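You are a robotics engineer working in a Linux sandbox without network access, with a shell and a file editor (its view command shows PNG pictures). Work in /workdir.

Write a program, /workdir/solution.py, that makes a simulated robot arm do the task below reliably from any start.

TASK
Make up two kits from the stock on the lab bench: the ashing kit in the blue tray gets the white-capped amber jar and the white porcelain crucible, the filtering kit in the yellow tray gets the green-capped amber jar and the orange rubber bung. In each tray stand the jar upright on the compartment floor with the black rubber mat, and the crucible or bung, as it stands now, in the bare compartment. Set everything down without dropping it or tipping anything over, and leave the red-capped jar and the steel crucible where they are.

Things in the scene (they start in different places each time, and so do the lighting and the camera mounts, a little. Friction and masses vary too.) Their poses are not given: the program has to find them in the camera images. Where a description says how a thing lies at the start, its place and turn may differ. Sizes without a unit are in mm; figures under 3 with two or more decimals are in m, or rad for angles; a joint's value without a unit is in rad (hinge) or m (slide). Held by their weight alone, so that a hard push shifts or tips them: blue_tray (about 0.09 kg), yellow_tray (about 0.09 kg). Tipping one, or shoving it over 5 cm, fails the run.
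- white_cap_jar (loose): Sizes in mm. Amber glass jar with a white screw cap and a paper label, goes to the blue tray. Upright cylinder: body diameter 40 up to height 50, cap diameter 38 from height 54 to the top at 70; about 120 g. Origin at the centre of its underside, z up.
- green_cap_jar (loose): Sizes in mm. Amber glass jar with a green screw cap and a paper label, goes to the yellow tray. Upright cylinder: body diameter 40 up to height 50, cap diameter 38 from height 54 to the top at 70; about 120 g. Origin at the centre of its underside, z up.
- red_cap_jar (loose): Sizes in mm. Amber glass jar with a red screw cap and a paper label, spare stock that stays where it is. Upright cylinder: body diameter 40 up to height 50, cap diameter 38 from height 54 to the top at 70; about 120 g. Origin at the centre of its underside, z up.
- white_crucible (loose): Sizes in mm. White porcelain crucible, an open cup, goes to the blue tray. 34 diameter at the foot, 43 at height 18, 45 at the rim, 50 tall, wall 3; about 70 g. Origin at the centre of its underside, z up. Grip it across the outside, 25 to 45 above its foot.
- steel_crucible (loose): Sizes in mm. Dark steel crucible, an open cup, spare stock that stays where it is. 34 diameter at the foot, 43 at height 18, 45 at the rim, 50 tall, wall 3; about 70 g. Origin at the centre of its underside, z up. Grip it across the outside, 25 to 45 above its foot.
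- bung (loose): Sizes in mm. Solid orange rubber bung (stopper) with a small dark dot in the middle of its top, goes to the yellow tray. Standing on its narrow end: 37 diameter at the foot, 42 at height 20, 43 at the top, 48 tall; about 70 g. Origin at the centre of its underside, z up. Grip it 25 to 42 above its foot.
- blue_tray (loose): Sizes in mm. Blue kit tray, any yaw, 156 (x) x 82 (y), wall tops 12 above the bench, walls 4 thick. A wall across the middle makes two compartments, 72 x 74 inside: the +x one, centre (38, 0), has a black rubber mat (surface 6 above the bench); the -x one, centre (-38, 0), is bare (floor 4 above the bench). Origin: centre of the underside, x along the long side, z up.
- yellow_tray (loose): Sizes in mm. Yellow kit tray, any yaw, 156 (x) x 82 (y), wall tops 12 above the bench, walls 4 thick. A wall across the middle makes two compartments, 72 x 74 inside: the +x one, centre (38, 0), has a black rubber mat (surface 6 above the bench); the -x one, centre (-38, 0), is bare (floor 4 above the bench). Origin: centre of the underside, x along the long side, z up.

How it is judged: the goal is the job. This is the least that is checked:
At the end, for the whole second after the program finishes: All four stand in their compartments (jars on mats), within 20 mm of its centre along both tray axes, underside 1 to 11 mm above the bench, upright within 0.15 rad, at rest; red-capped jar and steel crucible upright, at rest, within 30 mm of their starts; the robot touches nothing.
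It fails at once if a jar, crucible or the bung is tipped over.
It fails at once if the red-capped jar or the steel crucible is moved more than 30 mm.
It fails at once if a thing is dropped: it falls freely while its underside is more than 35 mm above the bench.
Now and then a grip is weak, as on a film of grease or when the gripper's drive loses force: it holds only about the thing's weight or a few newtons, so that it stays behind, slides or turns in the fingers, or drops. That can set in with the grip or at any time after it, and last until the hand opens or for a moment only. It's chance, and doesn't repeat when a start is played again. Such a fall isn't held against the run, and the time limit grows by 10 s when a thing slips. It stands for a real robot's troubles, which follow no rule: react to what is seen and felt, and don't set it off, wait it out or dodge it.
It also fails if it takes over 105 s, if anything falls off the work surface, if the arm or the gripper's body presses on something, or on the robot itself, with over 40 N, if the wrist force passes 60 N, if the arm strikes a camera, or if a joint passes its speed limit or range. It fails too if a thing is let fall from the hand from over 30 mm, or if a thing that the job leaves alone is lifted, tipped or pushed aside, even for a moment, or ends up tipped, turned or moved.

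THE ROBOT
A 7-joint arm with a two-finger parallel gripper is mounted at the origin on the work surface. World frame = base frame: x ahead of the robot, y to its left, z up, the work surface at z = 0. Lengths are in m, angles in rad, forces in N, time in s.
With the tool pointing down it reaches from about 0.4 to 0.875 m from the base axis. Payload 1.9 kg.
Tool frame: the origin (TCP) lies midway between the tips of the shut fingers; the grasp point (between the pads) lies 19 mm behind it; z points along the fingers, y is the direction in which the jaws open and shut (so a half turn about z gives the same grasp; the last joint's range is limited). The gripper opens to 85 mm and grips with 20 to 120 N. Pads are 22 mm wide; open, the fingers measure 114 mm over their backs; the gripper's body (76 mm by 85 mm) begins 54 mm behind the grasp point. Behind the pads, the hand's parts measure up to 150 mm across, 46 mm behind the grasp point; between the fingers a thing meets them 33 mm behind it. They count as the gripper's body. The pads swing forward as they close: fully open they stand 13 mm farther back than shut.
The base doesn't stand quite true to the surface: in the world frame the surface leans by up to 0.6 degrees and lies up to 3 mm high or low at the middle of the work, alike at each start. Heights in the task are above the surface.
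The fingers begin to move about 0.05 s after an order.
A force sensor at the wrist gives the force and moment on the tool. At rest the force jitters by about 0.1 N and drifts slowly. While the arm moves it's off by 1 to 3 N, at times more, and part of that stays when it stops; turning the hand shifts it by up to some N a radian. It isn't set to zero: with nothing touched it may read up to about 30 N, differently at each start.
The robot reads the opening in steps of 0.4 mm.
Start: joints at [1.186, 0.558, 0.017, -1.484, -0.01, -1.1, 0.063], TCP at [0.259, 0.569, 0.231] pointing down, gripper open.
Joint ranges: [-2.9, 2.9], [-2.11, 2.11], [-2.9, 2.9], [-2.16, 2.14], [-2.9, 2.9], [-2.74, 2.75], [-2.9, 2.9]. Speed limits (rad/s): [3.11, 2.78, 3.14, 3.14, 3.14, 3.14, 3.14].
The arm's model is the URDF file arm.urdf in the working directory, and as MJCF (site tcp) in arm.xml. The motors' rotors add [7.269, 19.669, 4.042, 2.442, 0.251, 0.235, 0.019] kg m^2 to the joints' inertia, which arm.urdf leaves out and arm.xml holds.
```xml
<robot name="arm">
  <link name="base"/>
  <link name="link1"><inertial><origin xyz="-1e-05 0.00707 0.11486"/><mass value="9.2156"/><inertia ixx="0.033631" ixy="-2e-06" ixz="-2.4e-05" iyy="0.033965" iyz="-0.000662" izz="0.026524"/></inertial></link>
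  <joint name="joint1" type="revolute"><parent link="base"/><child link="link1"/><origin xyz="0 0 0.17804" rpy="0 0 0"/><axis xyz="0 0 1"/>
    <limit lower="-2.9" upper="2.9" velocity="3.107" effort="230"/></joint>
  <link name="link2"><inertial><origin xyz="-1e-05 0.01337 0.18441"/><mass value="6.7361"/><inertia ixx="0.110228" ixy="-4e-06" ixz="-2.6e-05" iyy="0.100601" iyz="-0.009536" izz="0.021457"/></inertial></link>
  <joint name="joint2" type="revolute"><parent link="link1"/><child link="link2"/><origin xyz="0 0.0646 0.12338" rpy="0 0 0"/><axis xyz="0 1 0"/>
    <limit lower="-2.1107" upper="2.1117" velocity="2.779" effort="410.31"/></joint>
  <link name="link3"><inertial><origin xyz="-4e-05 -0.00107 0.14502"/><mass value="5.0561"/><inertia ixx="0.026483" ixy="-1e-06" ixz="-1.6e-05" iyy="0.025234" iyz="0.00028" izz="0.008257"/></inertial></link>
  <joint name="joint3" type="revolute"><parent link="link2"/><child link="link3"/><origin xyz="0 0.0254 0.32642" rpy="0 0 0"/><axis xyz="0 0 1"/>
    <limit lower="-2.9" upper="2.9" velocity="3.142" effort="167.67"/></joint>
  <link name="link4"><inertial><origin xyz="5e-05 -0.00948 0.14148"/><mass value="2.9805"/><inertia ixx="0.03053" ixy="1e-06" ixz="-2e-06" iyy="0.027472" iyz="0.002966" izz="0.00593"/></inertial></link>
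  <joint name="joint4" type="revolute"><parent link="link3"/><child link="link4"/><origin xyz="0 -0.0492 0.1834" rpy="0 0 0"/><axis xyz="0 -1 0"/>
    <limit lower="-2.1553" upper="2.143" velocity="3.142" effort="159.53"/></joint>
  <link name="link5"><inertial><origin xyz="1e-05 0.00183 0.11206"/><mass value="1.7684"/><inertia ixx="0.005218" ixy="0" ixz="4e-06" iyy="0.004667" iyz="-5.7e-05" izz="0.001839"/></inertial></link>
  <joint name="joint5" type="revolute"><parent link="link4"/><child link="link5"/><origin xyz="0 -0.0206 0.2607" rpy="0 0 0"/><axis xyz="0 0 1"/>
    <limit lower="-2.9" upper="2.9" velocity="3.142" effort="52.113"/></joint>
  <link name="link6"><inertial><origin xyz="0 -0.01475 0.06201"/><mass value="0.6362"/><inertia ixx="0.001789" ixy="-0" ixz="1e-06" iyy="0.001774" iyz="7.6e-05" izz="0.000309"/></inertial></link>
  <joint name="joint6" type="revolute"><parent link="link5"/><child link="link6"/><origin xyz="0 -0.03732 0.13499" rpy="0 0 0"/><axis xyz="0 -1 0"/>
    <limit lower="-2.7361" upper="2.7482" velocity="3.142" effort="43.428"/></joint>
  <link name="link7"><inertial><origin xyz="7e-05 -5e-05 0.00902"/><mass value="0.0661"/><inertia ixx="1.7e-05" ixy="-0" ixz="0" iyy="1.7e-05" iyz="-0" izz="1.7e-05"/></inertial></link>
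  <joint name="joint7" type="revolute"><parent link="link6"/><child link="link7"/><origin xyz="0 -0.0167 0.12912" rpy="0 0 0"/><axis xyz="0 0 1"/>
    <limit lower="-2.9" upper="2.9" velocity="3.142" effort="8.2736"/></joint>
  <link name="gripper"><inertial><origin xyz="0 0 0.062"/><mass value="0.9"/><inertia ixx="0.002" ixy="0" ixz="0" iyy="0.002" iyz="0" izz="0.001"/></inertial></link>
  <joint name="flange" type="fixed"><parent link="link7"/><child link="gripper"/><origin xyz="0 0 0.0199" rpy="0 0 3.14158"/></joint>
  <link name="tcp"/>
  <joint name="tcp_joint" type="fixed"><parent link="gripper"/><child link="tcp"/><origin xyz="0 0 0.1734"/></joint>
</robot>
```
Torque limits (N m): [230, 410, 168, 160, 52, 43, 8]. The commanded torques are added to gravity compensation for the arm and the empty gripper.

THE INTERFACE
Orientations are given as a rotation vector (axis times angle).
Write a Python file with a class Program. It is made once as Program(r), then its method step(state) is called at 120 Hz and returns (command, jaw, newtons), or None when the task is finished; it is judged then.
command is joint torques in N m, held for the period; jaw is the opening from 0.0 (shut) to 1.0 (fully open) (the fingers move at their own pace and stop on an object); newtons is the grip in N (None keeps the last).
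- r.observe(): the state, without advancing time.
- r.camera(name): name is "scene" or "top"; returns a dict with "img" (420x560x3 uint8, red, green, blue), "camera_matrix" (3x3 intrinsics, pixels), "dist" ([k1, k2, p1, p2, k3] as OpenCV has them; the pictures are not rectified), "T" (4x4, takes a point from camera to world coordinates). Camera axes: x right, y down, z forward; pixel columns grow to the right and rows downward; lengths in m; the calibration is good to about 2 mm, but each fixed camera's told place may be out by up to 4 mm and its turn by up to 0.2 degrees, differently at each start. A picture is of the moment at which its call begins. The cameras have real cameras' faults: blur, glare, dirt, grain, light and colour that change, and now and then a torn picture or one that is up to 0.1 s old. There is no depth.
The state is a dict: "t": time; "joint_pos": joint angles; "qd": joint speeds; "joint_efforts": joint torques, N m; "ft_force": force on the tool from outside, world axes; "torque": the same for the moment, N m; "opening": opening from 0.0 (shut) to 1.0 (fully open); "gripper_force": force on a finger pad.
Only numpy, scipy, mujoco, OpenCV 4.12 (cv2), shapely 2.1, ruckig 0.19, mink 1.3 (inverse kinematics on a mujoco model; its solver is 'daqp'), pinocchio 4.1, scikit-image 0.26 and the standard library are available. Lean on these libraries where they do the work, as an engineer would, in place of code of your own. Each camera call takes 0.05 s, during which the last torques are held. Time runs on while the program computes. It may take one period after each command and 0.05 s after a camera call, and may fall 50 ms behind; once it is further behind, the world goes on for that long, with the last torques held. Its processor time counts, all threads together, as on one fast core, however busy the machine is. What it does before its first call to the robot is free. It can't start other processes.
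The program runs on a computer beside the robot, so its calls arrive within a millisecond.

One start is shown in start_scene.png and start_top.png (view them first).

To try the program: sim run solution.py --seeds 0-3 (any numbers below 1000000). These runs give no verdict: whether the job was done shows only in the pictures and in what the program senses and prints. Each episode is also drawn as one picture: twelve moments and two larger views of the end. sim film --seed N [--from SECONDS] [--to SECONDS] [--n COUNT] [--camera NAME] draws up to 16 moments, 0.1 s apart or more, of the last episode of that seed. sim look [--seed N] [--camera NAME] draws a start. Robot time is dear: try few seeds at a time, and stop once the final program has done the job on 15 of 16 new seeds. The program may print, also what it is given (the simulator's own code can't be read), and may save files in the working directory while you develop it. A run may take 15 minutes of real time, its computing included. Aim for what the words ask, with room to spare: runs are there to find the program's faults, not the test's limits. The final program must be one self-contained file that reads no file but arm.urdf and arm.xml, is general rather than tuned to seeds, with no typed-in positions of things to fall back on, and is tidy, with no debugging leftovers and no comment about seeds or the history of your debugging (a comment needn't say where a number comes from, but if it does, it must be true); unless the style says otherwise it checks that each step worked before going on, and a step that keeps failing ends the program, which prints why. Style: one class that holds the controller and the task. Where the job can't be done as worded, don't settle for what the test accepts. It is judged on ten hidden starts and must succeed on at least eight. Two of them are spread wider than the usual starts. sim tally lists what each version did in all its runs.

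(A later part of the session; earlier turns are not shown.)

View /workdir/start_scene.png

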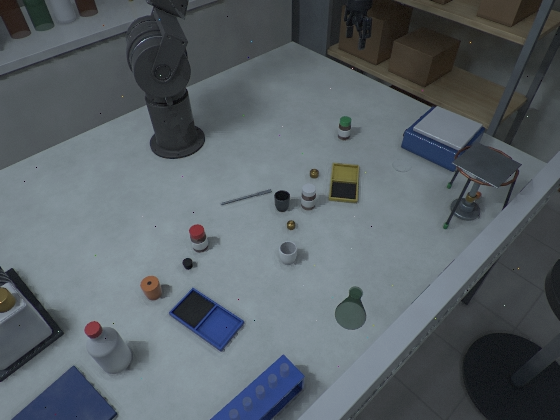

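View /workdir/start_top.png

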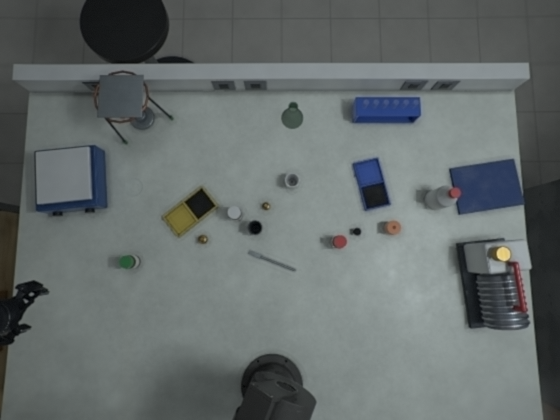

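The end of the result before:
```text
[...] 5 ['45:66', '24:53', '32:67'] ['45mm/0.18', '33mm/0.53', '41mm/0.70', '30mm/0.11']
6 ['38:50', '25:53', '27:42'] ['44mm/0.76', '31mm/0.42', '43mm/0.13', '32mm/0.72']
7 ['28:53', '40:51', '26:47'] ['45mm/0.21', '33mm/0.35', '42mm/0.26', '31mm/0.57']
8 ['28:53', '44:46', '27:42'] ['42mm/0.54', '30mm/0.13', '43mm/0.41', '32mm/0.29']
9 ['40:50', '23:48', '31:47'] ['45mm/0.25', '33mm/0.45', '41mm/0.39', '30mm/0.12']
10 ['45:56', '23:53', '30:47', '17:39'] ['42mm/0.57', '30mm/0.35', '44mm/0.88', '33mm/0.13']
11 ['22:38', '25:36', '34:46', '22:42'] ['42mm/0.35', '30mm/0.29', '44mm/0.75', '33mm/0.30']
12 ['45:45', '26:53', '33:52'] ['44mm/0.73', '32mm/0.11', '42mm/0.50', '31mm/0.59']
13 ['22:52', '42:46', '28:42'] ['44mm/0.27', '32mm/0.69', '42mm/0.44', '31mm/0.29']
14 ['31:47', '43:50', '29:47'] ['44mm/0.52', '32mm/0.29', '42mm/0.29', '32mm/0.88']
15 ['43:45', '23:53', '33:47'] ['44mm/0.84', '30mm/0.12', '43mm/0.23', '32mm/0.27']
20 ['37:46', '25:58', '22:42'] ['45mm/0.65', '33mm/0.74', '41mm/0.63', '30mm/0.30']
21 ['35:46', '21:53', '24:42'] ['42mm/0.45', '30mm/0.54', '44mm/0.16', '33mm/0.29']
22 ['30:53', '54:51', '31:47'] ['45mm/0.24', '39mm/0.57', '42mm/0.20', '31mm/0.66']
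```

```bash
cd /workdir; cat solution.py | sed -n 1,345p; awk 'length>100{print FILENAME": "FNR}' solution.py
```

```bash
cd /workdir; cat solution.py | sed -n '346,$p'
```

```text
"""Make up the ashing kit and the filtering kit from the stock on the bench.

Things are found by matching drawings of their known shapes against both cameras. Each is gripped
from above, carried low around whatever else stands on the bench, lowered until the wrist feels
the tray, let go, and then looked for in its compartment.

A hand pose is (x, y, z, turn, swivel): the TCP with the tool pointing down, the hand's turn from
the direction that leads away from the base, and the angle of joint 3.
"""
import cv2
import mink
import mujoco
import numpy as np
import ruckig
from scipy import fft, ndimage
from scipy.interpolate import CubicSpline
from scipy.spatial.transform import Rotation
from skimage.graph import route_through_array

DT = 1 / 120

# ---- The job: thing, tray, compartment ----
MAT, BARE = (0.038, 0.006), (-0.038, 0.004)  # centre along the tray's x, height of the floor
JOBS = [("white_crucible", "blue_tray", BARE), ("white_cap_jar", "blue_tray", MAT),
        ("bung", "yellow_tray", BARE), ("green_cap_jar", "yellow_tray", MAT)]
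SPARES = ["red_cap_jar", "steel_crucible"]
# Height of the TCP above the foot when gripping, width between the pads, and the height at which
# that width ends: once the thing has slid down so far, the jaws close further and tell of it.
GRIPS = {"white_crucible": (0.023, 0.045, 0.050), "bung": (0.022, 0.043, 0.048),
         "white_cap_jar": (0.035, 0.040, 0.050), "green_cap_jar": (0.035, 0.040, 0.050)}
PLACED = 0.013  # a thing this near its compartment's centre is in place
TRIES = 4
TIME_LIMIT, JOB_TIME = 105.0, 16.0  # s in all, and about what one thing takes

# ---- Looks. Colours are relative to the bench's, sizes in mm. ----
# A round thing is a stack of bands (z0, radius0, z1, radius1, side colour, top colour);
# a face without a colour is not drawn. Things are looked for in this order.
GLASS, PAPER = (0.45, 0.38, 0.36), (0.85, 0.85, 0.84)
JAR = [(0, 20, 9, 20, GLASS, None), (9, 20, 38, 20, PAPER, None),
       (38, 20, 50, 20, GLASS, None), (50, 20, 54, 17, (0.35, 0.3, 0.3), None)]
SHAPES = {
    # No part of the job, but tall and too pale to show up as clutter.
    "flask": [(0, 36, 71, 13.5, (0.55, 0.62, 0.55), None),
              (71, 13.5, 100, 13.5, (0.45, 0.54, 0.45), None)],
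    "bottle": [(0, 37, 50, 37, None, None), (50, 37, 100, 37, None, None),
               (100, 37, 132, 14, None, None),
               (132, 14, 150, 14, (0.72, 0.39, 0.39), (0.88, 0.43, 0.43))],
    "steel_crucible": [(0, 17, 18, 21.5, (0.35,) * 3, None),
                       (18, 21.5, 50, 22.5, (0.38,) * 3, (0.45,) * 3),
                       (50, 19, 50, 19, (0.16,) * 3, None)],
    "bung": [(0, 18.5, 20, 21, (0.66, 0.44, 0.35), None),
             (20, 21, 48, 21.5, (0.81, 0.55, 0.43), (1.0, 0.65, 0.49)),
             (48, 5, 48, 5, (0.5, 0.3, 0.2), None)],
    "red_cap_jar": JAR + [(54, 19, 70, 19, (0.72, 0.39, 0.39), (0.88, 0.43, 0.43))],
    "green_cap_jar": JAR + [(54, 19, 70, 19, (0.42, 0.59, 0.44), (0.53, 0.8, 0.58))],
    "white_cap_jar": JAR + [(54, 19, 70, 19, (0.86,) * 3, (1.1,) * 3)],
    "white_crucible": [(0, 17, 18, 21.5, (0.68,) * 3, None),
                       (18, 21.5, 50, 22.5, (0.78,) * 3, (1.08,) * 3),
                       (50, 19, 50, 19, (0.62,) * 3, None), (45, 12, 45, 12, (0.48,) * 3, None)]}
SIDE_LIGHT = (1.0, 1.35)  # a thing's sides in shade and in direct light
TRAYS = {"blue_tray": (0.38, 0.49, 0.82), "yellow_tray": (0.99, 0.92, 0.55)}
RUBBER = (0.28, 0.28, 0.28)
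OPPONENT = np.float32([[0.58, 0.58, 0.58], [1.7, -1.7, 0], [1, 1, -2]])  # brightness, two hues
CIRCLE = np.array([[np.cos(a), np.sin(a), 0] for a in np.arange(24) * np.pi / 12])
CAMERAS = {"top": (0.6, 0.8), "scene": (0.4, 0.6)}  # weight in a position, blur in pixels
SEEN = 0.5  # least match score that counts as finding a thing

# ---- The bench and the arm ----
SURFACE = np.array([0.0058, -0.0042, -0.001])  # height = SURFACE . (x, y, 1), measured by touch
CELL = 0.005
MAP_X, MAP_Y = np.arange(0.2, 0.92, CELL), np.arange(-0.68, 0.68, CELL)
REACH = (0.385, 0.84)
SWIVEL = -0.6  # keeps joint 4 off its limit near the base
TRAVEL_Z = 0.22
CARRY_GAP = 0.006  # left under a thing that has slid down as far as it can unnoticed
STROKE, GRIP_FORCE = 0.085, 30.0
LIGHT_TOUCH, FIRM_TOUCH, BUMP = 2.0, 6.0, 15.0  # N
BANDWIDTH = np.array([24, 24, 24, 26, 32, 32, 45.0])  # rad/s
DRY_FRICTION = np.array([13.0, 21.0, 10.5, 12.5, 3.9, 1.8, 0.52])  # N m
VISCOUS_FRICTION = np.array([11.0, 19.0, 8.0, 9.0, 1.8, 0.9, 0.28])  # N m s/rad


class Program:
    def __init__(self, r):
        self.robot = r
        self.model = mujoco.MjModel.from_xml_path("arm.xml")
        self.model.opt.gravity[:] = 0  # the robot compensates for gravity itself
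        self.data = mujoco.MjData(self.model)
        self.ik = mink.Configuration(self.model)
        self.ik_tool = mink.FrameTask("tcp", "site", 1.0, 0.3)
        self.ik_elbow = mink.PostureTask(self.model, 0.1 * np.eye(7)[2])
        self.ik_limits = [mink.ConfigurationLimit(self.model, min_distance_from_limits=0.03)]
        self.jaw = STROKE
        self.bias = np.zeros(7)
        self.state = self.force = self.pose = self.home = self.q = self.qd = None
        self.views = []
        self.camera_shift = np.zeros((len(CAMERAS), 3))
        self.trays = {}   # name: (position, yaw)
        self.things = {}  # name: position of the foot
        self.clutter = np.zeros((0, 3))
        self.task = self.run()

    def step(self, state):
        self.state = state
        force = np.array(state["ft_force"])
        self.force = force if self.force is None else self.force + 0.4 * (force - self.force)
        try:
            return next(self.task), self.jaw / STROKE, GRIP_FORCE
        except StopIteration:
            return None
        except RuntimeError as reason:
            self.say(f"giving up: {reason}")
            return None

    def say(self, text):
        print(f"{self.state['t']:5.1f} s  {text}")

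    # ------------------------------------------------------------------ task

    def run(self):
        self.start_arm()
        yield from self.survey()
        spares = {name: self.things[name] for name in SPARES if name in self.things}
        tries = dict.fromkeys(GRIPS, 0)
        while todo := [job for job in JOBS if self.miss(*job) > PLACED]:
            name, tray, compartment = todo[0]
            tries[name] += 1
            if tries[name] > TRIES:
                raise RuntimeError(f"{name} is not in its place after {TRIES} tries")
            if (yield from self.pick(name)):
                time_left = TIME_LIMIT - self.state["t"] - JOB_TIME * len(todo)
                yield from self.place(name, tray, compartment, time_left > JOB_TIME / 2)
            yield from self.travel(self.home)
            yield from self.look_again(name)
            self.say(f"{name} stands {self.miss(*todo[0]) * 1000:.0f} mm from its place")
        for name, start in spares.items():
            if np.linalg.norm(self.things[name] - start) > 0.01:
                self.say(f"{name} seems to have moved")
        self.say("both kits are made up")

    def compartment_centre(self, tray, compartment):
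        position, yaw = self.trays[tray]
        along, floor = compartment
        return position + [along * np.cos(yaw), along * np.sin(yaw), floor]

    def miss(self, name, tray, compartment):
        """How far the thing is from its compartment's centre, along the worse of the tray's axes."""
        offset = self.things[name] - self.compartment_centre(tray, compartment)
        return np.abs(Rotation.from_euler("z", -self.trays[tray][1]).apply(offset)[:2]).max()

    def pick(self, name):
        """Grip the thing. False, with the hand open, if that failed."""
        height, width, _ = GRIPS[name]
        tcp = self.things[name] + [0, 0, height]
        turn, self.jaw = self.choose_turn(name, tcp, width + np.array([0.036, 0.024]), 0.0)
        yield from self.travel([*tcp[:2], tcp[2] + 0.07, turn, SWIVEL])
        yield from self.hold(0.1)
        if (yield from self.move_to_height(tcp[2], 0.09, self.pushed(BUMP))):
            self.say(f"bumped into something above {name}")
            return False
        approach, self.jaw = self.jaw, 0.0
        yield from self.await_fingers()
        if abs(self.opening() - width) > 0.005:
            self.say(f"the jaws closed to {self.opening() * 1000:.0f} mm on {name}")
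            yield from self.let_go(approach)
            return False
        return True

    def place(self, name, tray, compartment, time_to_regrip):
        """Carry the gripped thing to its compartment, or as far as the grip allows, and let go."""
        height, width, hang = GRIPS[name]
        start, goal = self.pose[:2], self.compartment_centre(tray, compartment)
        gripped, squeeze = self.opening(), self.state["gripper_force"]

        def slid():
            return self.opening() < gripped - 0.001

        def lost():
            return self.opening() < gripped - 0.006

        def failing():
            return slid() or self.state["gripper_force"] < 0.85 * squeeze

        if (yield from self.carry(name, goal, hang, failing)):
            yield from self.hold(0.1)
            self.say(f"the grip on {name} is giving way")
            here = self.pose[:2]
            room = np.linalg.norm(self.obstacles(name)[:, :2] - here, axis=1).min()
            if time_to_regrip and (room > 0.045 or np.linalg.norm(here - start) < 0.003):
                goal = self.standing_at(here)
            elif not lost() and np.linalg.norm(goal[:2] - here) > 0.008:
                length = SHAPES[name][-1][2] / 1000
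                yield from self.carry(name, goal, max(hang, length), lost)
        if not lost():
            yield from self.set_down(goal[2] + height, lost)
        if lost():
            self.say(f"{name} slipped out of the fingers")
        self.things[name] = self.standing_at(self.pose[:2])
        yield from self.let_go(width + 0.02)

    def carry(self, name, goal, hang, stop):
        """Bring the thing, which may hang so far below the TCP, to just above the goal.
        True if stop() ended that early."""
        height, width, _ = GRIPS[name]
        turn, _ = self.choose_turn(name, goal + [0, 0, height], [width + 0.02], self.pose[3])
        yield from self.hold(0.05)
        path = self.plan_carry(name, goal, turn, hang)
        for stage in (self.move_to_height(path[0, 2], 0.06, stop), self.hold(0.2),
                      self.follow(path, 0.13, 0.4, stop),
                      self.move_to_height(goal[2] + hang, 0.06, stop), self.hold(0.15)):
            yield from stage
            if stop():
                return True
        return False

    def set_down(self, z, lost):
        """Lower until the tray bears the thing: at TCP height z, or sooner if it has slid down."""
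        firm = self.pushed(FIRM_TOUCH)
        while (yield from self.move_to_height(z + 0.003, 0.017, lambda: lost() or firm())):
            yield from self.hold(0.1)
            if lost() or firm():
                return
        light = self.pushed(LIGHT_TOUCH)
        yield from self.move_to_height(z - 0.004, 0.008, lambda: lost() or firm() or light())

    def let_go(self, opening):
        self.jaw = opening
        yield from self.await_fingers()
        yield from self.move_to_height(self.pose[2] + 0.07, 0.2)

    # -------------------------------------------------------------- planning

    def obstacles(self, but):
        """Points on top of everything that stands on the bench, except the thing named."""
        points = [self.clutter]
        for name, position in self.things.items():
            if name != but:
                for z0, r0, z1, r1, *_ in SHAPES[name]:
                    points += [position + (CIRCLE * r + [0, 0, z]) / 1000 for z, r in
                               ((z0, r0), ((z0 + z1) / 2, (r0 + r1) / 2), (z1, r1))]
        floor = np.mgrid[-78:79:6, -41:42:82 / 14, 12:13].reshape(3, -1).T / 1000
        for position, yaw in self.trays.values():
            points.append(position + Rotation.from_euler("z", yaw).apply(floor))
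        return np.vstack(points)

    @staticmethod
    def hand_gaps(pose, opening, points):
        """For each part of the hand and each point: the gap sideways and the gap upwards."""
        yaw = np.arctan2(pose[1], pose[0]) + pose[3]
        local = Rotation.from_euler("z", -yaw).apply(points - pose[:3])
        # Boxes: half-depth, half-width along the jaws, height of the underside above the TCP.
        parts = np.array([[0.012, opening / 2 + 0.015, 0], [0.018, opening / 2 + 0.025, 0.04],
                          [0.02, 0.075, 0.055], [0.04, 0.045, 0.07], [0.075, 0.075, 0.17]])
        outside = np.maximum(np.abs(local[:, :2]) - parts[:, None, :2], 0)
        return np.linalg.norm(outside, axis=2), parts[:, 2:] - local[:, 2]

    def choose_turn(self, name, tcp, openings, preferred):
        """The hand's turn and opening that leave most room around the fingers at this point."""
        points = self.obstacles(name)
        points = points[np.linalg.norm(points[:, :2] - tcp[:2], axis=1) < 0.14]
        points = np.vstack([points[points[:, 2] > tcp[2] - 0.004], tcp + [1, 0, 0]])

        def merit(option):
            turn, opening = option
            aside, above = self.hand_gaps(np.r_[tcp, turn], opening, points)
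            room = np.hypot(aside, np.maximum(above, 0)).min(axis=0)
            crowding = np.maximum(0.03 - room, 0)
            return (min(room.min(), 0.03) - crowding.mean() + 0.3 * opening
                    - 0.001 * abs(turn - preferred))

        return max(((turn, opening) for turn in np.radians(np.arange(-100, 101, 5))
                    for opening in openings), key=merit)

    def plan_carry(self, name, goal, turn, hang):
        """Hand poses from above here to above the goal: around things where there is room,
        over them where there is none. The hand is so high that a slipping thing is felt
        before it can drag on anything, and no higher, so that its fall is short."""
        width = GRIPS[name][1]
        points = self.obstacles(name)
        corner = np.array([MAP_X[0], MAP_Y[0]])
        radius = np.hypot(MAP_X[:, None], MAP_Y)
        cost = np.where((radius > REACH[0] + 0.01) & (radius < REACH[1]), 1.0, 200.0)
        cells = np.clip(np.rint((points[:, :2] - corner) / CELL).astype(int), 0,
                        np.array(cost.shape) - 1)
        tall = points[:, 2] - self.on_bench(points[:, :2])[:, 2]
        # Things taller than each level add to the cost within a berth around them.
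        for level, berth, weight in ((0.008, 0.035, 4), (0.016, 0.05, 25), (0.04, 0.065, 25),
                                     (0.09, 0.1, 60)):
            free = np.ones(cost.shape, bool)
            free[tuple(cells[tall > level].T)] = False
            if not free.all():
                distance = ndimage.distance_transform_edt(free) * CELL
                cost += weight * np.clip(2 * (1 - distance / berth), 0, 1) ** 2
        ends = np.array([self.pose[:2], goal[:2]])
        route, _ = route_through_array(cost, *np.rint((ends - corner) / CELL).astype(int))
        xy = np.vstack([ends[0], corner + CELL * np.array(route).reshape(-1, 2)[1:-1], ends[1]])
        xy = self.smooth(xy, 4)
        path = np.c_[self.on_bench(xy) + [0, 0, hang + CARRY_GAP],
                     np.linspace(self.pose[3], turn, len(xy)), np.full(len(xy), SWIVEL)]
        for pose in path:
            distance = np.linalg.norm(points[:, :2] - pose[:2], axis=1)
            aside, above = self.hand_gaps(pose, width, points[distance < 0.13])
            foot_above = pose[2] - hang - points[distance < width / 2 + 0.015, 2]
            pose[2] += np.r_[0, 0.01 - above[aside < 0.012], 0.002 - foot_above].max()
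        path[:, 2] = ndimage.gaussian_filter1d(ndimage.maximum_filter1d(path[:, 2], 17), 4)
        return path

    # ---------------------------------------------------------------- vision

    @staticmethod
    def on_bench(xy):
        xy = np.asarray(xy)
        return np.concatenate([xy, xy @ SURFACE[:2, None] + SURFACE[2]], axis=-1)

    def standing_at(self, xy):
        """Where a thing's foot is if it stands here, on the bench or in a tray."""
        foot = self.on_bench(xy)
        for position, yaw in self.trays.values():
            x, y, _ = Rotation.from_euler("z", -yaw).apply(foot - position)
            if abs(x) < 0.078 and abs(y) < 0.041:
                foot[2] += (MAT if x > 0 else BARE)[1]
        return foot

    def take_pictures(self):
        """Set self.views: each camera's picture, rectified and relative to the bench's colour."""
        shots = {name: [] for name in CAMERAS}
        for _ in range(3):
            yield from self.rest()
            for name in CAMERAS:
                shots[name].append(self.robot.camera(name))
        self.views = []
        for (name, (weight, blur)), shift in zip(CAMERAS.items(), self.camera_shift):
            shot = shots[name][0]
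            image = np.median([np.float32(s["img"]) * np.float32(90 / s["img"].mean())
                               for s in shots[name]], axis=0)
            maps = cv2.initUndistortRectifyMap(shot["camera_matrix"], shot["dist"], None,
                                               shot["camera_matrix"], image.shape[1::-1],
                                               cv2.CV_32FC1)
            image = cv2.remap(image, *maps, cv2.INTER_CUBIC, borderMode=cv2.BORDER_REPLICATE)
            bench = cv2.medianBlur(np.uint8(np.clip(image, 0, 255)), 61)
            bench = np.maximum(cv2.GaussianBlur(np.float32(bench), (0, 0), 4), 15)
            contrast = (np.clip(image / bench, 0, 1.6) - 1) @ OPPONENT.T
            contrast = cv2.GaussianBlur(contrast, (0, 0), 0.5)
            self.views.append({"contrast": contrast, "sharp": self.sharpen(contrast),
                               "P": shot["camera_matrix"] @ np.linalg.inv(shot["T"])[:3],
solution.py: 147
solution.py: 480
```

```text
                               "eye": shot["T"][:3, 3], "shift": shift, "weight": weight,
                               "blur": blur})

    @staticmethod
    def sharpen(contrast):
        """Play down broad changes of brightness, which are mostly shadows and glare."""
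        sharp = contrast.copy()
        sharp[..., 0] = 1.6 * sharp[..., 0] - cv2.GaussianBlur(sharp[..., 0], (0, 0), 2.5)
        return sharp

    @staticmethod
    def project(view, points):
        pixels = (points + view["shift"]) @ view["P"][:, :3].T + view["P"][:, 3]
        return pixels[..., :2] / pixels[..., 2:]

    @staticmethod
    def drawing(name, position, yaw=0.0, light=1.0):
        """A thing as (points, colour) layers, whose convex hulls are painted in this order."""
        if name in TRAYS:
            colour = np.array(TRAYS[name])
            unit = np.array([[1, 1, 0], [1, -1, 0], [-1, -1, 0], [-1, 1, 0]])
            base, inner = unit * [78, 41, 0], unit * [36, 37, 0]
            layers = [(np.vstack([base, base + [0, 0, 12]]), 0.6 * colour),
                      (base + [0, 0, 12], colour),
                      (inner + [38, 0, 9], RUBBER), (inner + [-38, 0, 9], colour)]
        else:
            layers = []
            for z0, r0, z1, r1, side, top in SHAPES[name]:
                rim = CIRCLE * r1 + [0, 0, z1]
                if side:
                    layers.append((np.vstack([CIRCLE * r0 + [0, 0, z0], rim]),
                                   np.multiply(side, light)))
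                if top:
                    layers.append((rim, top))
        turn = Rotation.from_euler("z", yaw).as_matrix()
        return [(points @ turn.T / 1000 + position, colour) for points, colour in layers]

    def paint(self, view, layers, corner, size):
        """The layers' colours over plain bench in a window of the view, and the area covered."""
        fine = 3
        canvas = np.full((size[1] * fine, size[0] * fine, 4), 128, np.uint8)
        canvas[..., 3] = 0
        for points, colour in layers:
            pixels = (self.project(view, points) - corner + 0.5) * fine - 0.5
            cv2.fillConvexPoly(canvas, cv2.convexHull(np.int32(pixels * 16)),
                               [128.0 * c for c in (*colour, 1)], shift=4)
        canvas = np.float32(cv2.resize(canvas, size, interpolation=cv2.INTER_AREA)) / 128
        return canvas[..., :3], canvas[..., 3]

    def match(self, view, layers, offsets, scene=None):
        """How well the drawing fits the view (1 at best) when moved by each of the offsets.
        If a scene is given, that is painted instead, and compared within the drawing's outline."""
        points = np.vstack([points for points, _ in layers])
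        pixels = self.project(view, points)
        corner = np.floor(pixels.min(axis=0)) - 4
        size = np.int32(pixels.max(axis=0) + 6 - corner)
        colours, area = self.paint(view, layers, corner, size)
        if scene:
            colours, _ = self.paint(view, scene, corner, size)
        mask = np.minimum(5 * cv2.GaussianBlur(area, (0, 0), 1.5), 1)
        model = self.sharpen((cv2.GaussianBlur(colours, (0, 0), view["blur"]) - 1) @ OPPONENT.T)
        model[..., 0] -= np.average(model[..., 0], weights=mask)

        middle = points.mean(axis=0)
        moves = self.project(view, middle + offsets) - self.project(view, middle)
        first = np.floor(moves.min(axis=0)) - 2
        window = np.int32(size + moves.max(axis=0) + 3 - first)
        crop = cv2.getRectSubPix(view["sharp"], window, corner + first + (window - 1) / 2)

        shape = [fft.next_fast_len(n, real=True) for n in crop.shape[:2]]
        crop = crop.transpose(2, 0, 1)
        images = fft.rfft2([*crop, (crop ** 2).sum(axis=0)], shape)
        kernels = fft.rfft2([*(model.transpose(2, 0, 1) * mask), mask], shape).conj()
        rows, columns = (window - size + 1)[::-1]
        shared, energy, level = fft.irfft2(
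            [(images[:3] * kernels[:3]).sum(axis=0), images[3] * kernels[3],
             images[0] * kernels[3]], shape)[:, :rows, :columns]
        seen = np.maximum(energy - level ** 2 / mask.sum(), 1e-6)
        drawn = ((model ** 2).sum(axis=2) * mask).sum() + 1e-6
        # Normalised correlation, marked down where the two differ in contrast.
        score = shared / np.sqrt(np.sqrt(seen * drawn) * (seen + drawn) / 2)
        return ndimage.map_coordinates(score, (moves - first).T[::-1], mode="nearest",
                                       order=3 if len(offsets) > score.size else 1)

    @staticmethod
    def offset_grid(reach, step):
        return np.mgrid[-reach:reach + step / 2:step, -reach:reach + step / 2:step,
                        0:1].reshape(3, -1).T

    def backdrop(self):
        return [layer for name, pose in self.trays.items() for layer in self.drawing(name, *pose)]

    def fit(self, name, position, yaw, reach):
        """Each view's best score for the thing near this position, and the offset it is at."""
        offsets = self.offset_grid(reach, 0.001)
        backdrop, lights = ([], [1.0]) if name in TRAYS else (self.backdrop(), SIDE_LIGHT)
        drawings = [self.drawing(name, position, yaw, light) for light in lights]
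        scores = np.max([[self.match(view, layers, offsets, backdrop + layers)
                          for view in self.views] for layers in drawings], axis=0)
        return scores.max(axis=1), offsets[scores.argmax(axis=1)]

    def visibility(self, view, name, points):
        """For each point of the named thing: 1 if the camera sees it past the others, else 0."""
        rays = view["eye"] - points
        clear = np.ones(len(points))
        for other, position in self.things.items():
            if other != name:
                share = ((position - points) * rays)[:, :2].sum(1) / (rays[:, :2] ** 2).sum(1)
                nearest = (points + np.maximum(share, 0)[:, None] * rays - position) * 1000
                profile = np.array([band[2:4] for band in SHAPES[other]])
                radius = np.interp(nearest[:, 2], *profile.T, right=0)
                clear[np.hypot(nearest[:, 0], nearest[:, 1]) < radius] = 0
        return clear

    def is_free(self, name, xy):
        """Whether no other thing stands at each of these places."""
        free = np.ones(len(xy), bool)
        for other, position in self.things.items():
            if other != name:
                free &= np.linalg.norm(xy - position[:2], axis=1) > 0.03
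        return free

    def locate(self, name, xy):
        """Score and foot position of a round thing standing near xy, from both views."""
        position = self.standing_at(xy)
        scores, offsets = self.fit(name, position, 0.0, 0.012)
        upper_part = np.vstack([CIRCLE * 0.015 + [0, 0, SHAPES[name][-1][2] * z / 1000]
                                for z in (0.5, 1)])
        sight = np.array([max(self.visibility(view, name, position + upper_part).mean() ** 2, 0.05)
                          for view in self.views])
        weights = sight * np.maximum(scores, 0.01) ** 4 * [view["weight"] for view in self.views]
        position = self.standing_at((position + np.average(offsets, 0, weights))[:2])
        score = np.average(scores, weights=sight)
        # A tray alone can resemble a thing standing on it, so the thing has to fit better.
        empty = [self.match(view, self.drawing(name, position), np.zeros((1, 3)), self.backdrop())[0]
                 for view in self.views]
        if score < np.average(empty, weights=sight):
            return 0.0, position
        discord = max(np.linalg.norm(offsets[0] - offsets[1]) - 0.007, 0)
        return score - 10 * discord * sight.min(), position

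    def search(self, name):
        """Score and position of the best match for a round thing on the open bench."""
        offsets = self.offset_grid(0.092, 0.004)
        places, scores = [], []
        for x in (0.3, 0.48, 0.66, 0.84):
            for y in np.arange(-3, 4) * 0.18:
                centre = self.on_bench([x, y])
                layers = self.drawing(name, centre)
                places.append(centre + offsets)
                scores.append([self.match(view, layers, offsets) for view in self.views])
        places = np.vstack(places)
        top = places + [0, 0, SHAPES[name][-1][2] * 0.75 / 1000]
        sight = [self.visibility(view, name, top) + 0.3 for view in self.views]
        scores = np.average(np.hstack(scores), axis=0, weights=sight)
        radius = np.linalg.norm(places, axis=1)
        scores[(radius < 0.35) | (radius > 0.89) | ~self.is_free(name, places[:, :2])] = -np.inf
        for position, yaw in self.trays.values():
            local = Rotation.from_euler("z", -yaw).apply(places - position)
            scores[(np.abs(local[:, :2]) < [0.085, 0.048]).all(axis=1)] = -np.inf
        found = []
        for _ in range(8):
            place = places[scores.argmax()]
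            scores[np.linalg.norm(places - place, axis=1) < 0.025] = -np.inf
            found.append(self.locate(name, place[:2]))
        return max(found, key=lambda result: result[0])

    def search_near(self, name):
        """The same around the place where the thing was left, on the trays as well."""
        left = self.things[name][:2]
        places = left + self.offset_grid(0.06, 0.02)[:, :2]
        found = [self.locate(name, xy) for xy in places[self.is_free(name, places)]]
        _, position = max(found, key=lambda f: f[0] - np.linalg.norm(f[1][:2] - left))
        return self.locate(name, position[:2])

    def shows_dot(self, position):
        """Whether the bung's dot is on top; by outline alone it looks much the same on its side."""
        top = position + [0, 0, 0.048] + self.offset_grid(0.005, 0.001)
        depths = []
        for view in self.views:
            middle, ring = (ndimage.map_coordinates(view["contrast"][..., 0],
                                                    self.project(view, points).T[::-1], order=1)
                            for points in (top, top[:, None] + 0.012 * CIRCLE))
            depths.append((np.percentile(ring, 15, axis=0) - middle).max())
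        return max(depths) > 0.08

    def fit_tray(self, name, guesses):
        """From (xy, yaw) guesses: the tray's score, its yaw, and its position in each view."""
        def best(options):
            fits = []
            for xy, yaw in options:
                position = self.on_bench(xy)
                scores, moves = self.fit(name, position, yaw, 0.022)
                fits.append((scores.mean(), yaw, position + moves))
            return max(fits, key=lambda result: result[0])

        score, yaw, seen = best(guesses)
        for step in (0.08, 0.025):
            score, yaw, seen = best([(seen[0, :2], yaw + k * step) for k in range(-2, 3)])
        return score, yaw, seen

    def search_tray(self, name):
        offsets = self.offset_grid(0.12, 0.006)
        guesses = []
        for x in (0.44, 0.68):
            for y in np.arange(-2, 3) * 0.24:
                centre = self.on_bench([x, y])
                for yaw in np.arange(20) * np.pi / 10:
                    layers = self.drawing(name, centre, yaw)
                    scores = sum(self.match(view, layers, offsets) for view in self.views)
                    guesses.append((scores.max(), centre + offsets[scores.argmax()], yaw))
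        guesses.sort(key=lambda guess: -guess[0])
        return self.fit_tray(name, [(position[:2], yaw + flip) for _, position, yaw in guesses[:5]
                                    for flip in (0, np.pi)])

    def find_trays(self):
        """Find the trays, and shift the cameras so that both see them in the same place."""
        weights = [view["weight"] for view in self.views]
        errors = []
        for name in TRAYS:
            score, yaw, seen = self.search_tray(name)
            if score > SEEN:
                position = np.average(seen, axis=0, weights=weights)
                self.trays[name] = self.on_bench(position[:2]), yaw
                errors.append(seen - position)
        if errors:
            self.camera_shift += np.mean(errors, axis=0)  # in place: the views share its rows

    def find_clutter(self):
        """Tops of the columns that look filled, from the bench up, in both views."""
        known = self.backdrop() + [layer for name, position in self.things.items()
                                   for layer in self.drawing(name, position)]
        ground = self.on_bench(np.stack(np.meshgrid(MAP_X, MAP_Y), axis=-1).reshape(-1, 2))
        faint, strong, explained = [], [], []
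        for view in self.views:
            dark, hue = -view["contrast"][..., 0], np.linalg.norm(view["contrast"][..., 1:], axis=2)
            mask = ndimage.binary_closing((dark > 0.45) | (hue > 0.14), iterations=2)
            faint.append(ndimage.binary_fill_holes(mask))
            explained.append(self.paint(view, known, np.zeros(2), mask.shape[::-1])[1] > 0)
            mask = ~ndimage.binary_dilation(explained[-1], iterations=3)
            strong.append(ndimage.binary_dilation(mask & ((dark > 1.1) | (hue > 0.27))))
        # From above only unexplained pixels count; from the side, known things may hide clutter.
        filled = [faint[0] & ~ndimage.binary_dilation(explained[0], iterations=2),
                  ndimage.binary_dilation(faint[1] | explained[1])]

        def sample(masks, points):
            return [ndimage.map_coordinates(mask, self.project(view, points).T[::-1], order=0)
                    for view, mask in zip(self.views, masks)]

        # Shadows are faint in both views; glare makes a real thing faint in one at most.
        low = ground + [0, 0, 0.01]
        columns = low[np.all(sample(filled, low), axis=0) & np.any(sample(strong, low), axis=0)]
        tops = []
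        for _ in range(32):
            columns = columns + [0, 0, 0.005]
            goes_on = np.all(sample(filled, columns), axis=0)
            goes_on &= sample(strong, columns)[0] | (columns[:, 2] < 0.035)
            tops.append(columns[~goes_on])
            columns = columns[goes_on]
        self.clutter = np.vstack([*tops, columns])

    def survey(self):
        """Find everything at the start."""
        for _ in range(3):
            yield from self.take_pictures()
            self.trays, self.things = {}, {}
            self.find_trays()
            for name in SHAPES:
                yield from self.rest()
                score, position = self.search(name)
                if score > SEEN:
                    self.things[name] = position
            missing = [name for name in (*TRAYS, *GRIPS) if name not in self.trays | self.things]
            if not missing:
                self.find_clutter()
                return
        raise RuntimeError(f"cannot find {', '.join(missing)}")

    def look_again(self, handled):
        """Bring all positions up to date after a thing has been handled."""
        for _ in range(3):
            yield from self.take_pictures()
            self.follow_trays()
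            score, position = self.search_near(handled)
            if score > SEEN and (handled != "bung" or self.shows_dot(position)):
                self.things[handled] = position
                break
        else:
            raise RuntimeError(f"cannot see {handled} standing where it was left")
        for name in (*GRIPS, *SPARES):
            if name != handled and name in self.things:
                score, position = self.locate(name, self.things[name][:2])
                if score > SEEN:
                    self.things[name] = position

    def follow_trays(self):
        """Take up a tray's new place if it has clearly been shifted."""
        for name, (position, yaw) in self.trays.items():
            score, new_yaw, seen = self.fit_tray(name, [(position[:2], yaw)])
            shifts = np.linalg.norm((seen - position)[:, :2], axis=1)
            if score > SEEN and (shifts.min() > 0.005 or abs(new_yaw - yaw) > 0.12):
                self.say(f"{name} has shifted")
                self.trays[name] = self.on_bench(seen.mean(axis=0)[:2]), new_yaw

    # ---------------------------------------------------------------- motion

    def start_arm(self):
        self.q, self.qd = np.array(self.state["joint_pos"]), np.zeros(7)
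        self.ik.update(self.q)
        tool = self.ik.get_transform_frame_to_world("tcp", "site")
        (x, y, z), axis = tool.translation(), tool.rotation().as_matrix()[:, 0]
        turn = np.arctan2(x * axis[1] - y * axis[0], x * axis[0] + y * axis[1])
        self.home = self.pose = np.array([x, y, z, turn, self.q[2]])

    def servo(self, pose):
        """Torques for one period of tracking a hand pose: computed torque with an integrator."""
        self.pose = pose
        yaw = np.arctan2(pose[1], pose[0]) + pose[3]
        self.ik_tool.set_target(mink.SE3.from_rotation_and_translation(
            mink.SO3.from_rpy_radians(np.pi, 0, yaw), pose[:3]))
        self.ik_elbow.set_target(np.full(7, pose[4]))
        qd = mink.solve_ik(self.ik, [self.ik_tool, self.ik_elbow], DT, "daqp", damping=1e-6,
                           limits=self.ik_limits)
        self.ik.integrate_inplace(qd, DT)
        error = self.q - self.state["joint_pos"]
        rate_error = (self.qd + qd) / 2 - self.state["qd"]
        self.data.qpos[:], self.data.qvel[:] = self.state["joint_pos"], self.qd
        self.data.qacc[:] = (np.clip((qd - self.qd) / DT, -15, 15) + BANDWIDTH ** 2 * error
                             + 1.6 * BANDWIDTH * rate_error)
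        mujoco.mj_inverse(self.model, self.data)
        growth = np.zeros(7)
        mujoco.mj_mulM(self.model, self.data, growth, 5 * BANDWIDTH ** 2 * error)
        self.bias += (growth - 1.5 * self.bias) * DT
        self.q, self.qd = self.ik.q, qd
        friction = DRY_FRICTION * np.tanh(qd / 0.003) + VISCOUS_FRICTION * qd
        return self.data.qfrc_inverse + friction + self.bias

    def hold(self, seconds):
        for _ in range(round(seconds / DT)):
            yield self.servo(self.pose)

    def rest(self):
        """Come to a stand and leave torques that can be held during a picture or a long sum."""
        yield from self.hold(0.05)
        yield np.zeros(7)

    def follow(self, path, speed, acceleration, stop=lambda: False):
        """Move smoothly through the poses. True if stop() cut the move short."""
        steps = np.linalg.norm(np.diff(path, axis=0) * [1, 1, 1, 0.2, 0.3], axis=1)
        distance = np.r_[0, np.cumsum(steps + 1e-6)]
        curve = CubicSpline(distance, path)
        timer, aim, now = ruckig.Ruckig(1, DT), ruckig.InputParameter(1), ruckig.OutputParameter(1)
        aim.target_position = [distance[-1]]
        aim.max_velocity, aim.max_acceleration = [speed], [acceleration]
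        aim.max_jerk = [12 * acceleration]
        stopped, result = False, ruckig.Result.Working
        while result == ruckig.Result.Working:
            if not stopped and stop():
                stopped = True
                aim.control_interface = ruckig.ControlInterface.Velocity
                aim.max_acceleration, aim.max_jerk = [2.0], [80.0]
            result = timer.update(aim, now)
            now.pass_to_input(aim)
            yield self.servo(curve(now.new_position[0]))
        return stopped

    def move_to_height(self, z, speed, stop=lambda: False):
        goal = np.r_[self.pose[:2], z, self.pose[3:]]
        return (yield from self.follow(np.array([self.pose, goal]), speed, 0.8, stop))

    def travel(self, goal):
        """Take the empty hand up, around the base and down to the goal."""
        ends = np.array([self.pose, goal])
        ends[:, :2] = np.c_[np.hypot(ends[:, 0], ends[:, 1]), np.arctan2(ends[:, 1], ends[:, 0])]
        high = ends.copy()
        high[:, 2] = np.maximum(high[:, 2], TRAVEL_Z)
        corners = np.array([ends[0], high[0], high[1], ends[1]])
        lengths = np.linalg.norm(np.diff(corners, axis=0) * [1, 0.6, 1, 0.2, 0.3], axis=1)
        along = np.r_[0, np.cumsum(lengths)]
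        samples = np.linspace(0, along[-1], int(along[-1] / CELL) + 2)
        path = np.transpose([np.interp(samples, along, column) for column in corners.T])
        path = self.smooth(path, 9)
        path[:, :2] = path[:, :1] * np.c_[np.cos(path[:, 1]), np.sin(path[:, 1])]
        yield from self.follow(path, 0.5, 1.2)

    @staticmethod
    def smooth(path, sigma):
        """Round the path's corners, keeping its ends."""
        pad = 4 * sigma
        padded = np.pad(path, ((pad, pad), (0, 0)), "reflect", reflect_type="odd")
        return ndimage.gaussian_filter1d(padded, sigma, axis=0)[pad:-pad]

    def pushed(self, newtons):
        """A test for whether the hand is pushed up harder than it is now, by this much."""
        level = self.force[2]
        return lambda: self.force[2] - level > newtons

    def opening(self):
        return self.state["opening"] * STROKE

    def await_fingers(self):
        """Hold still until the fingers have stopped."""
        yield from self.hold(0.15)
        for _ in range(20):
            before = self.opening()
            yield from self.hold(0.1)
            if abs(self.opening() - before) < 0.0006:
                return
```

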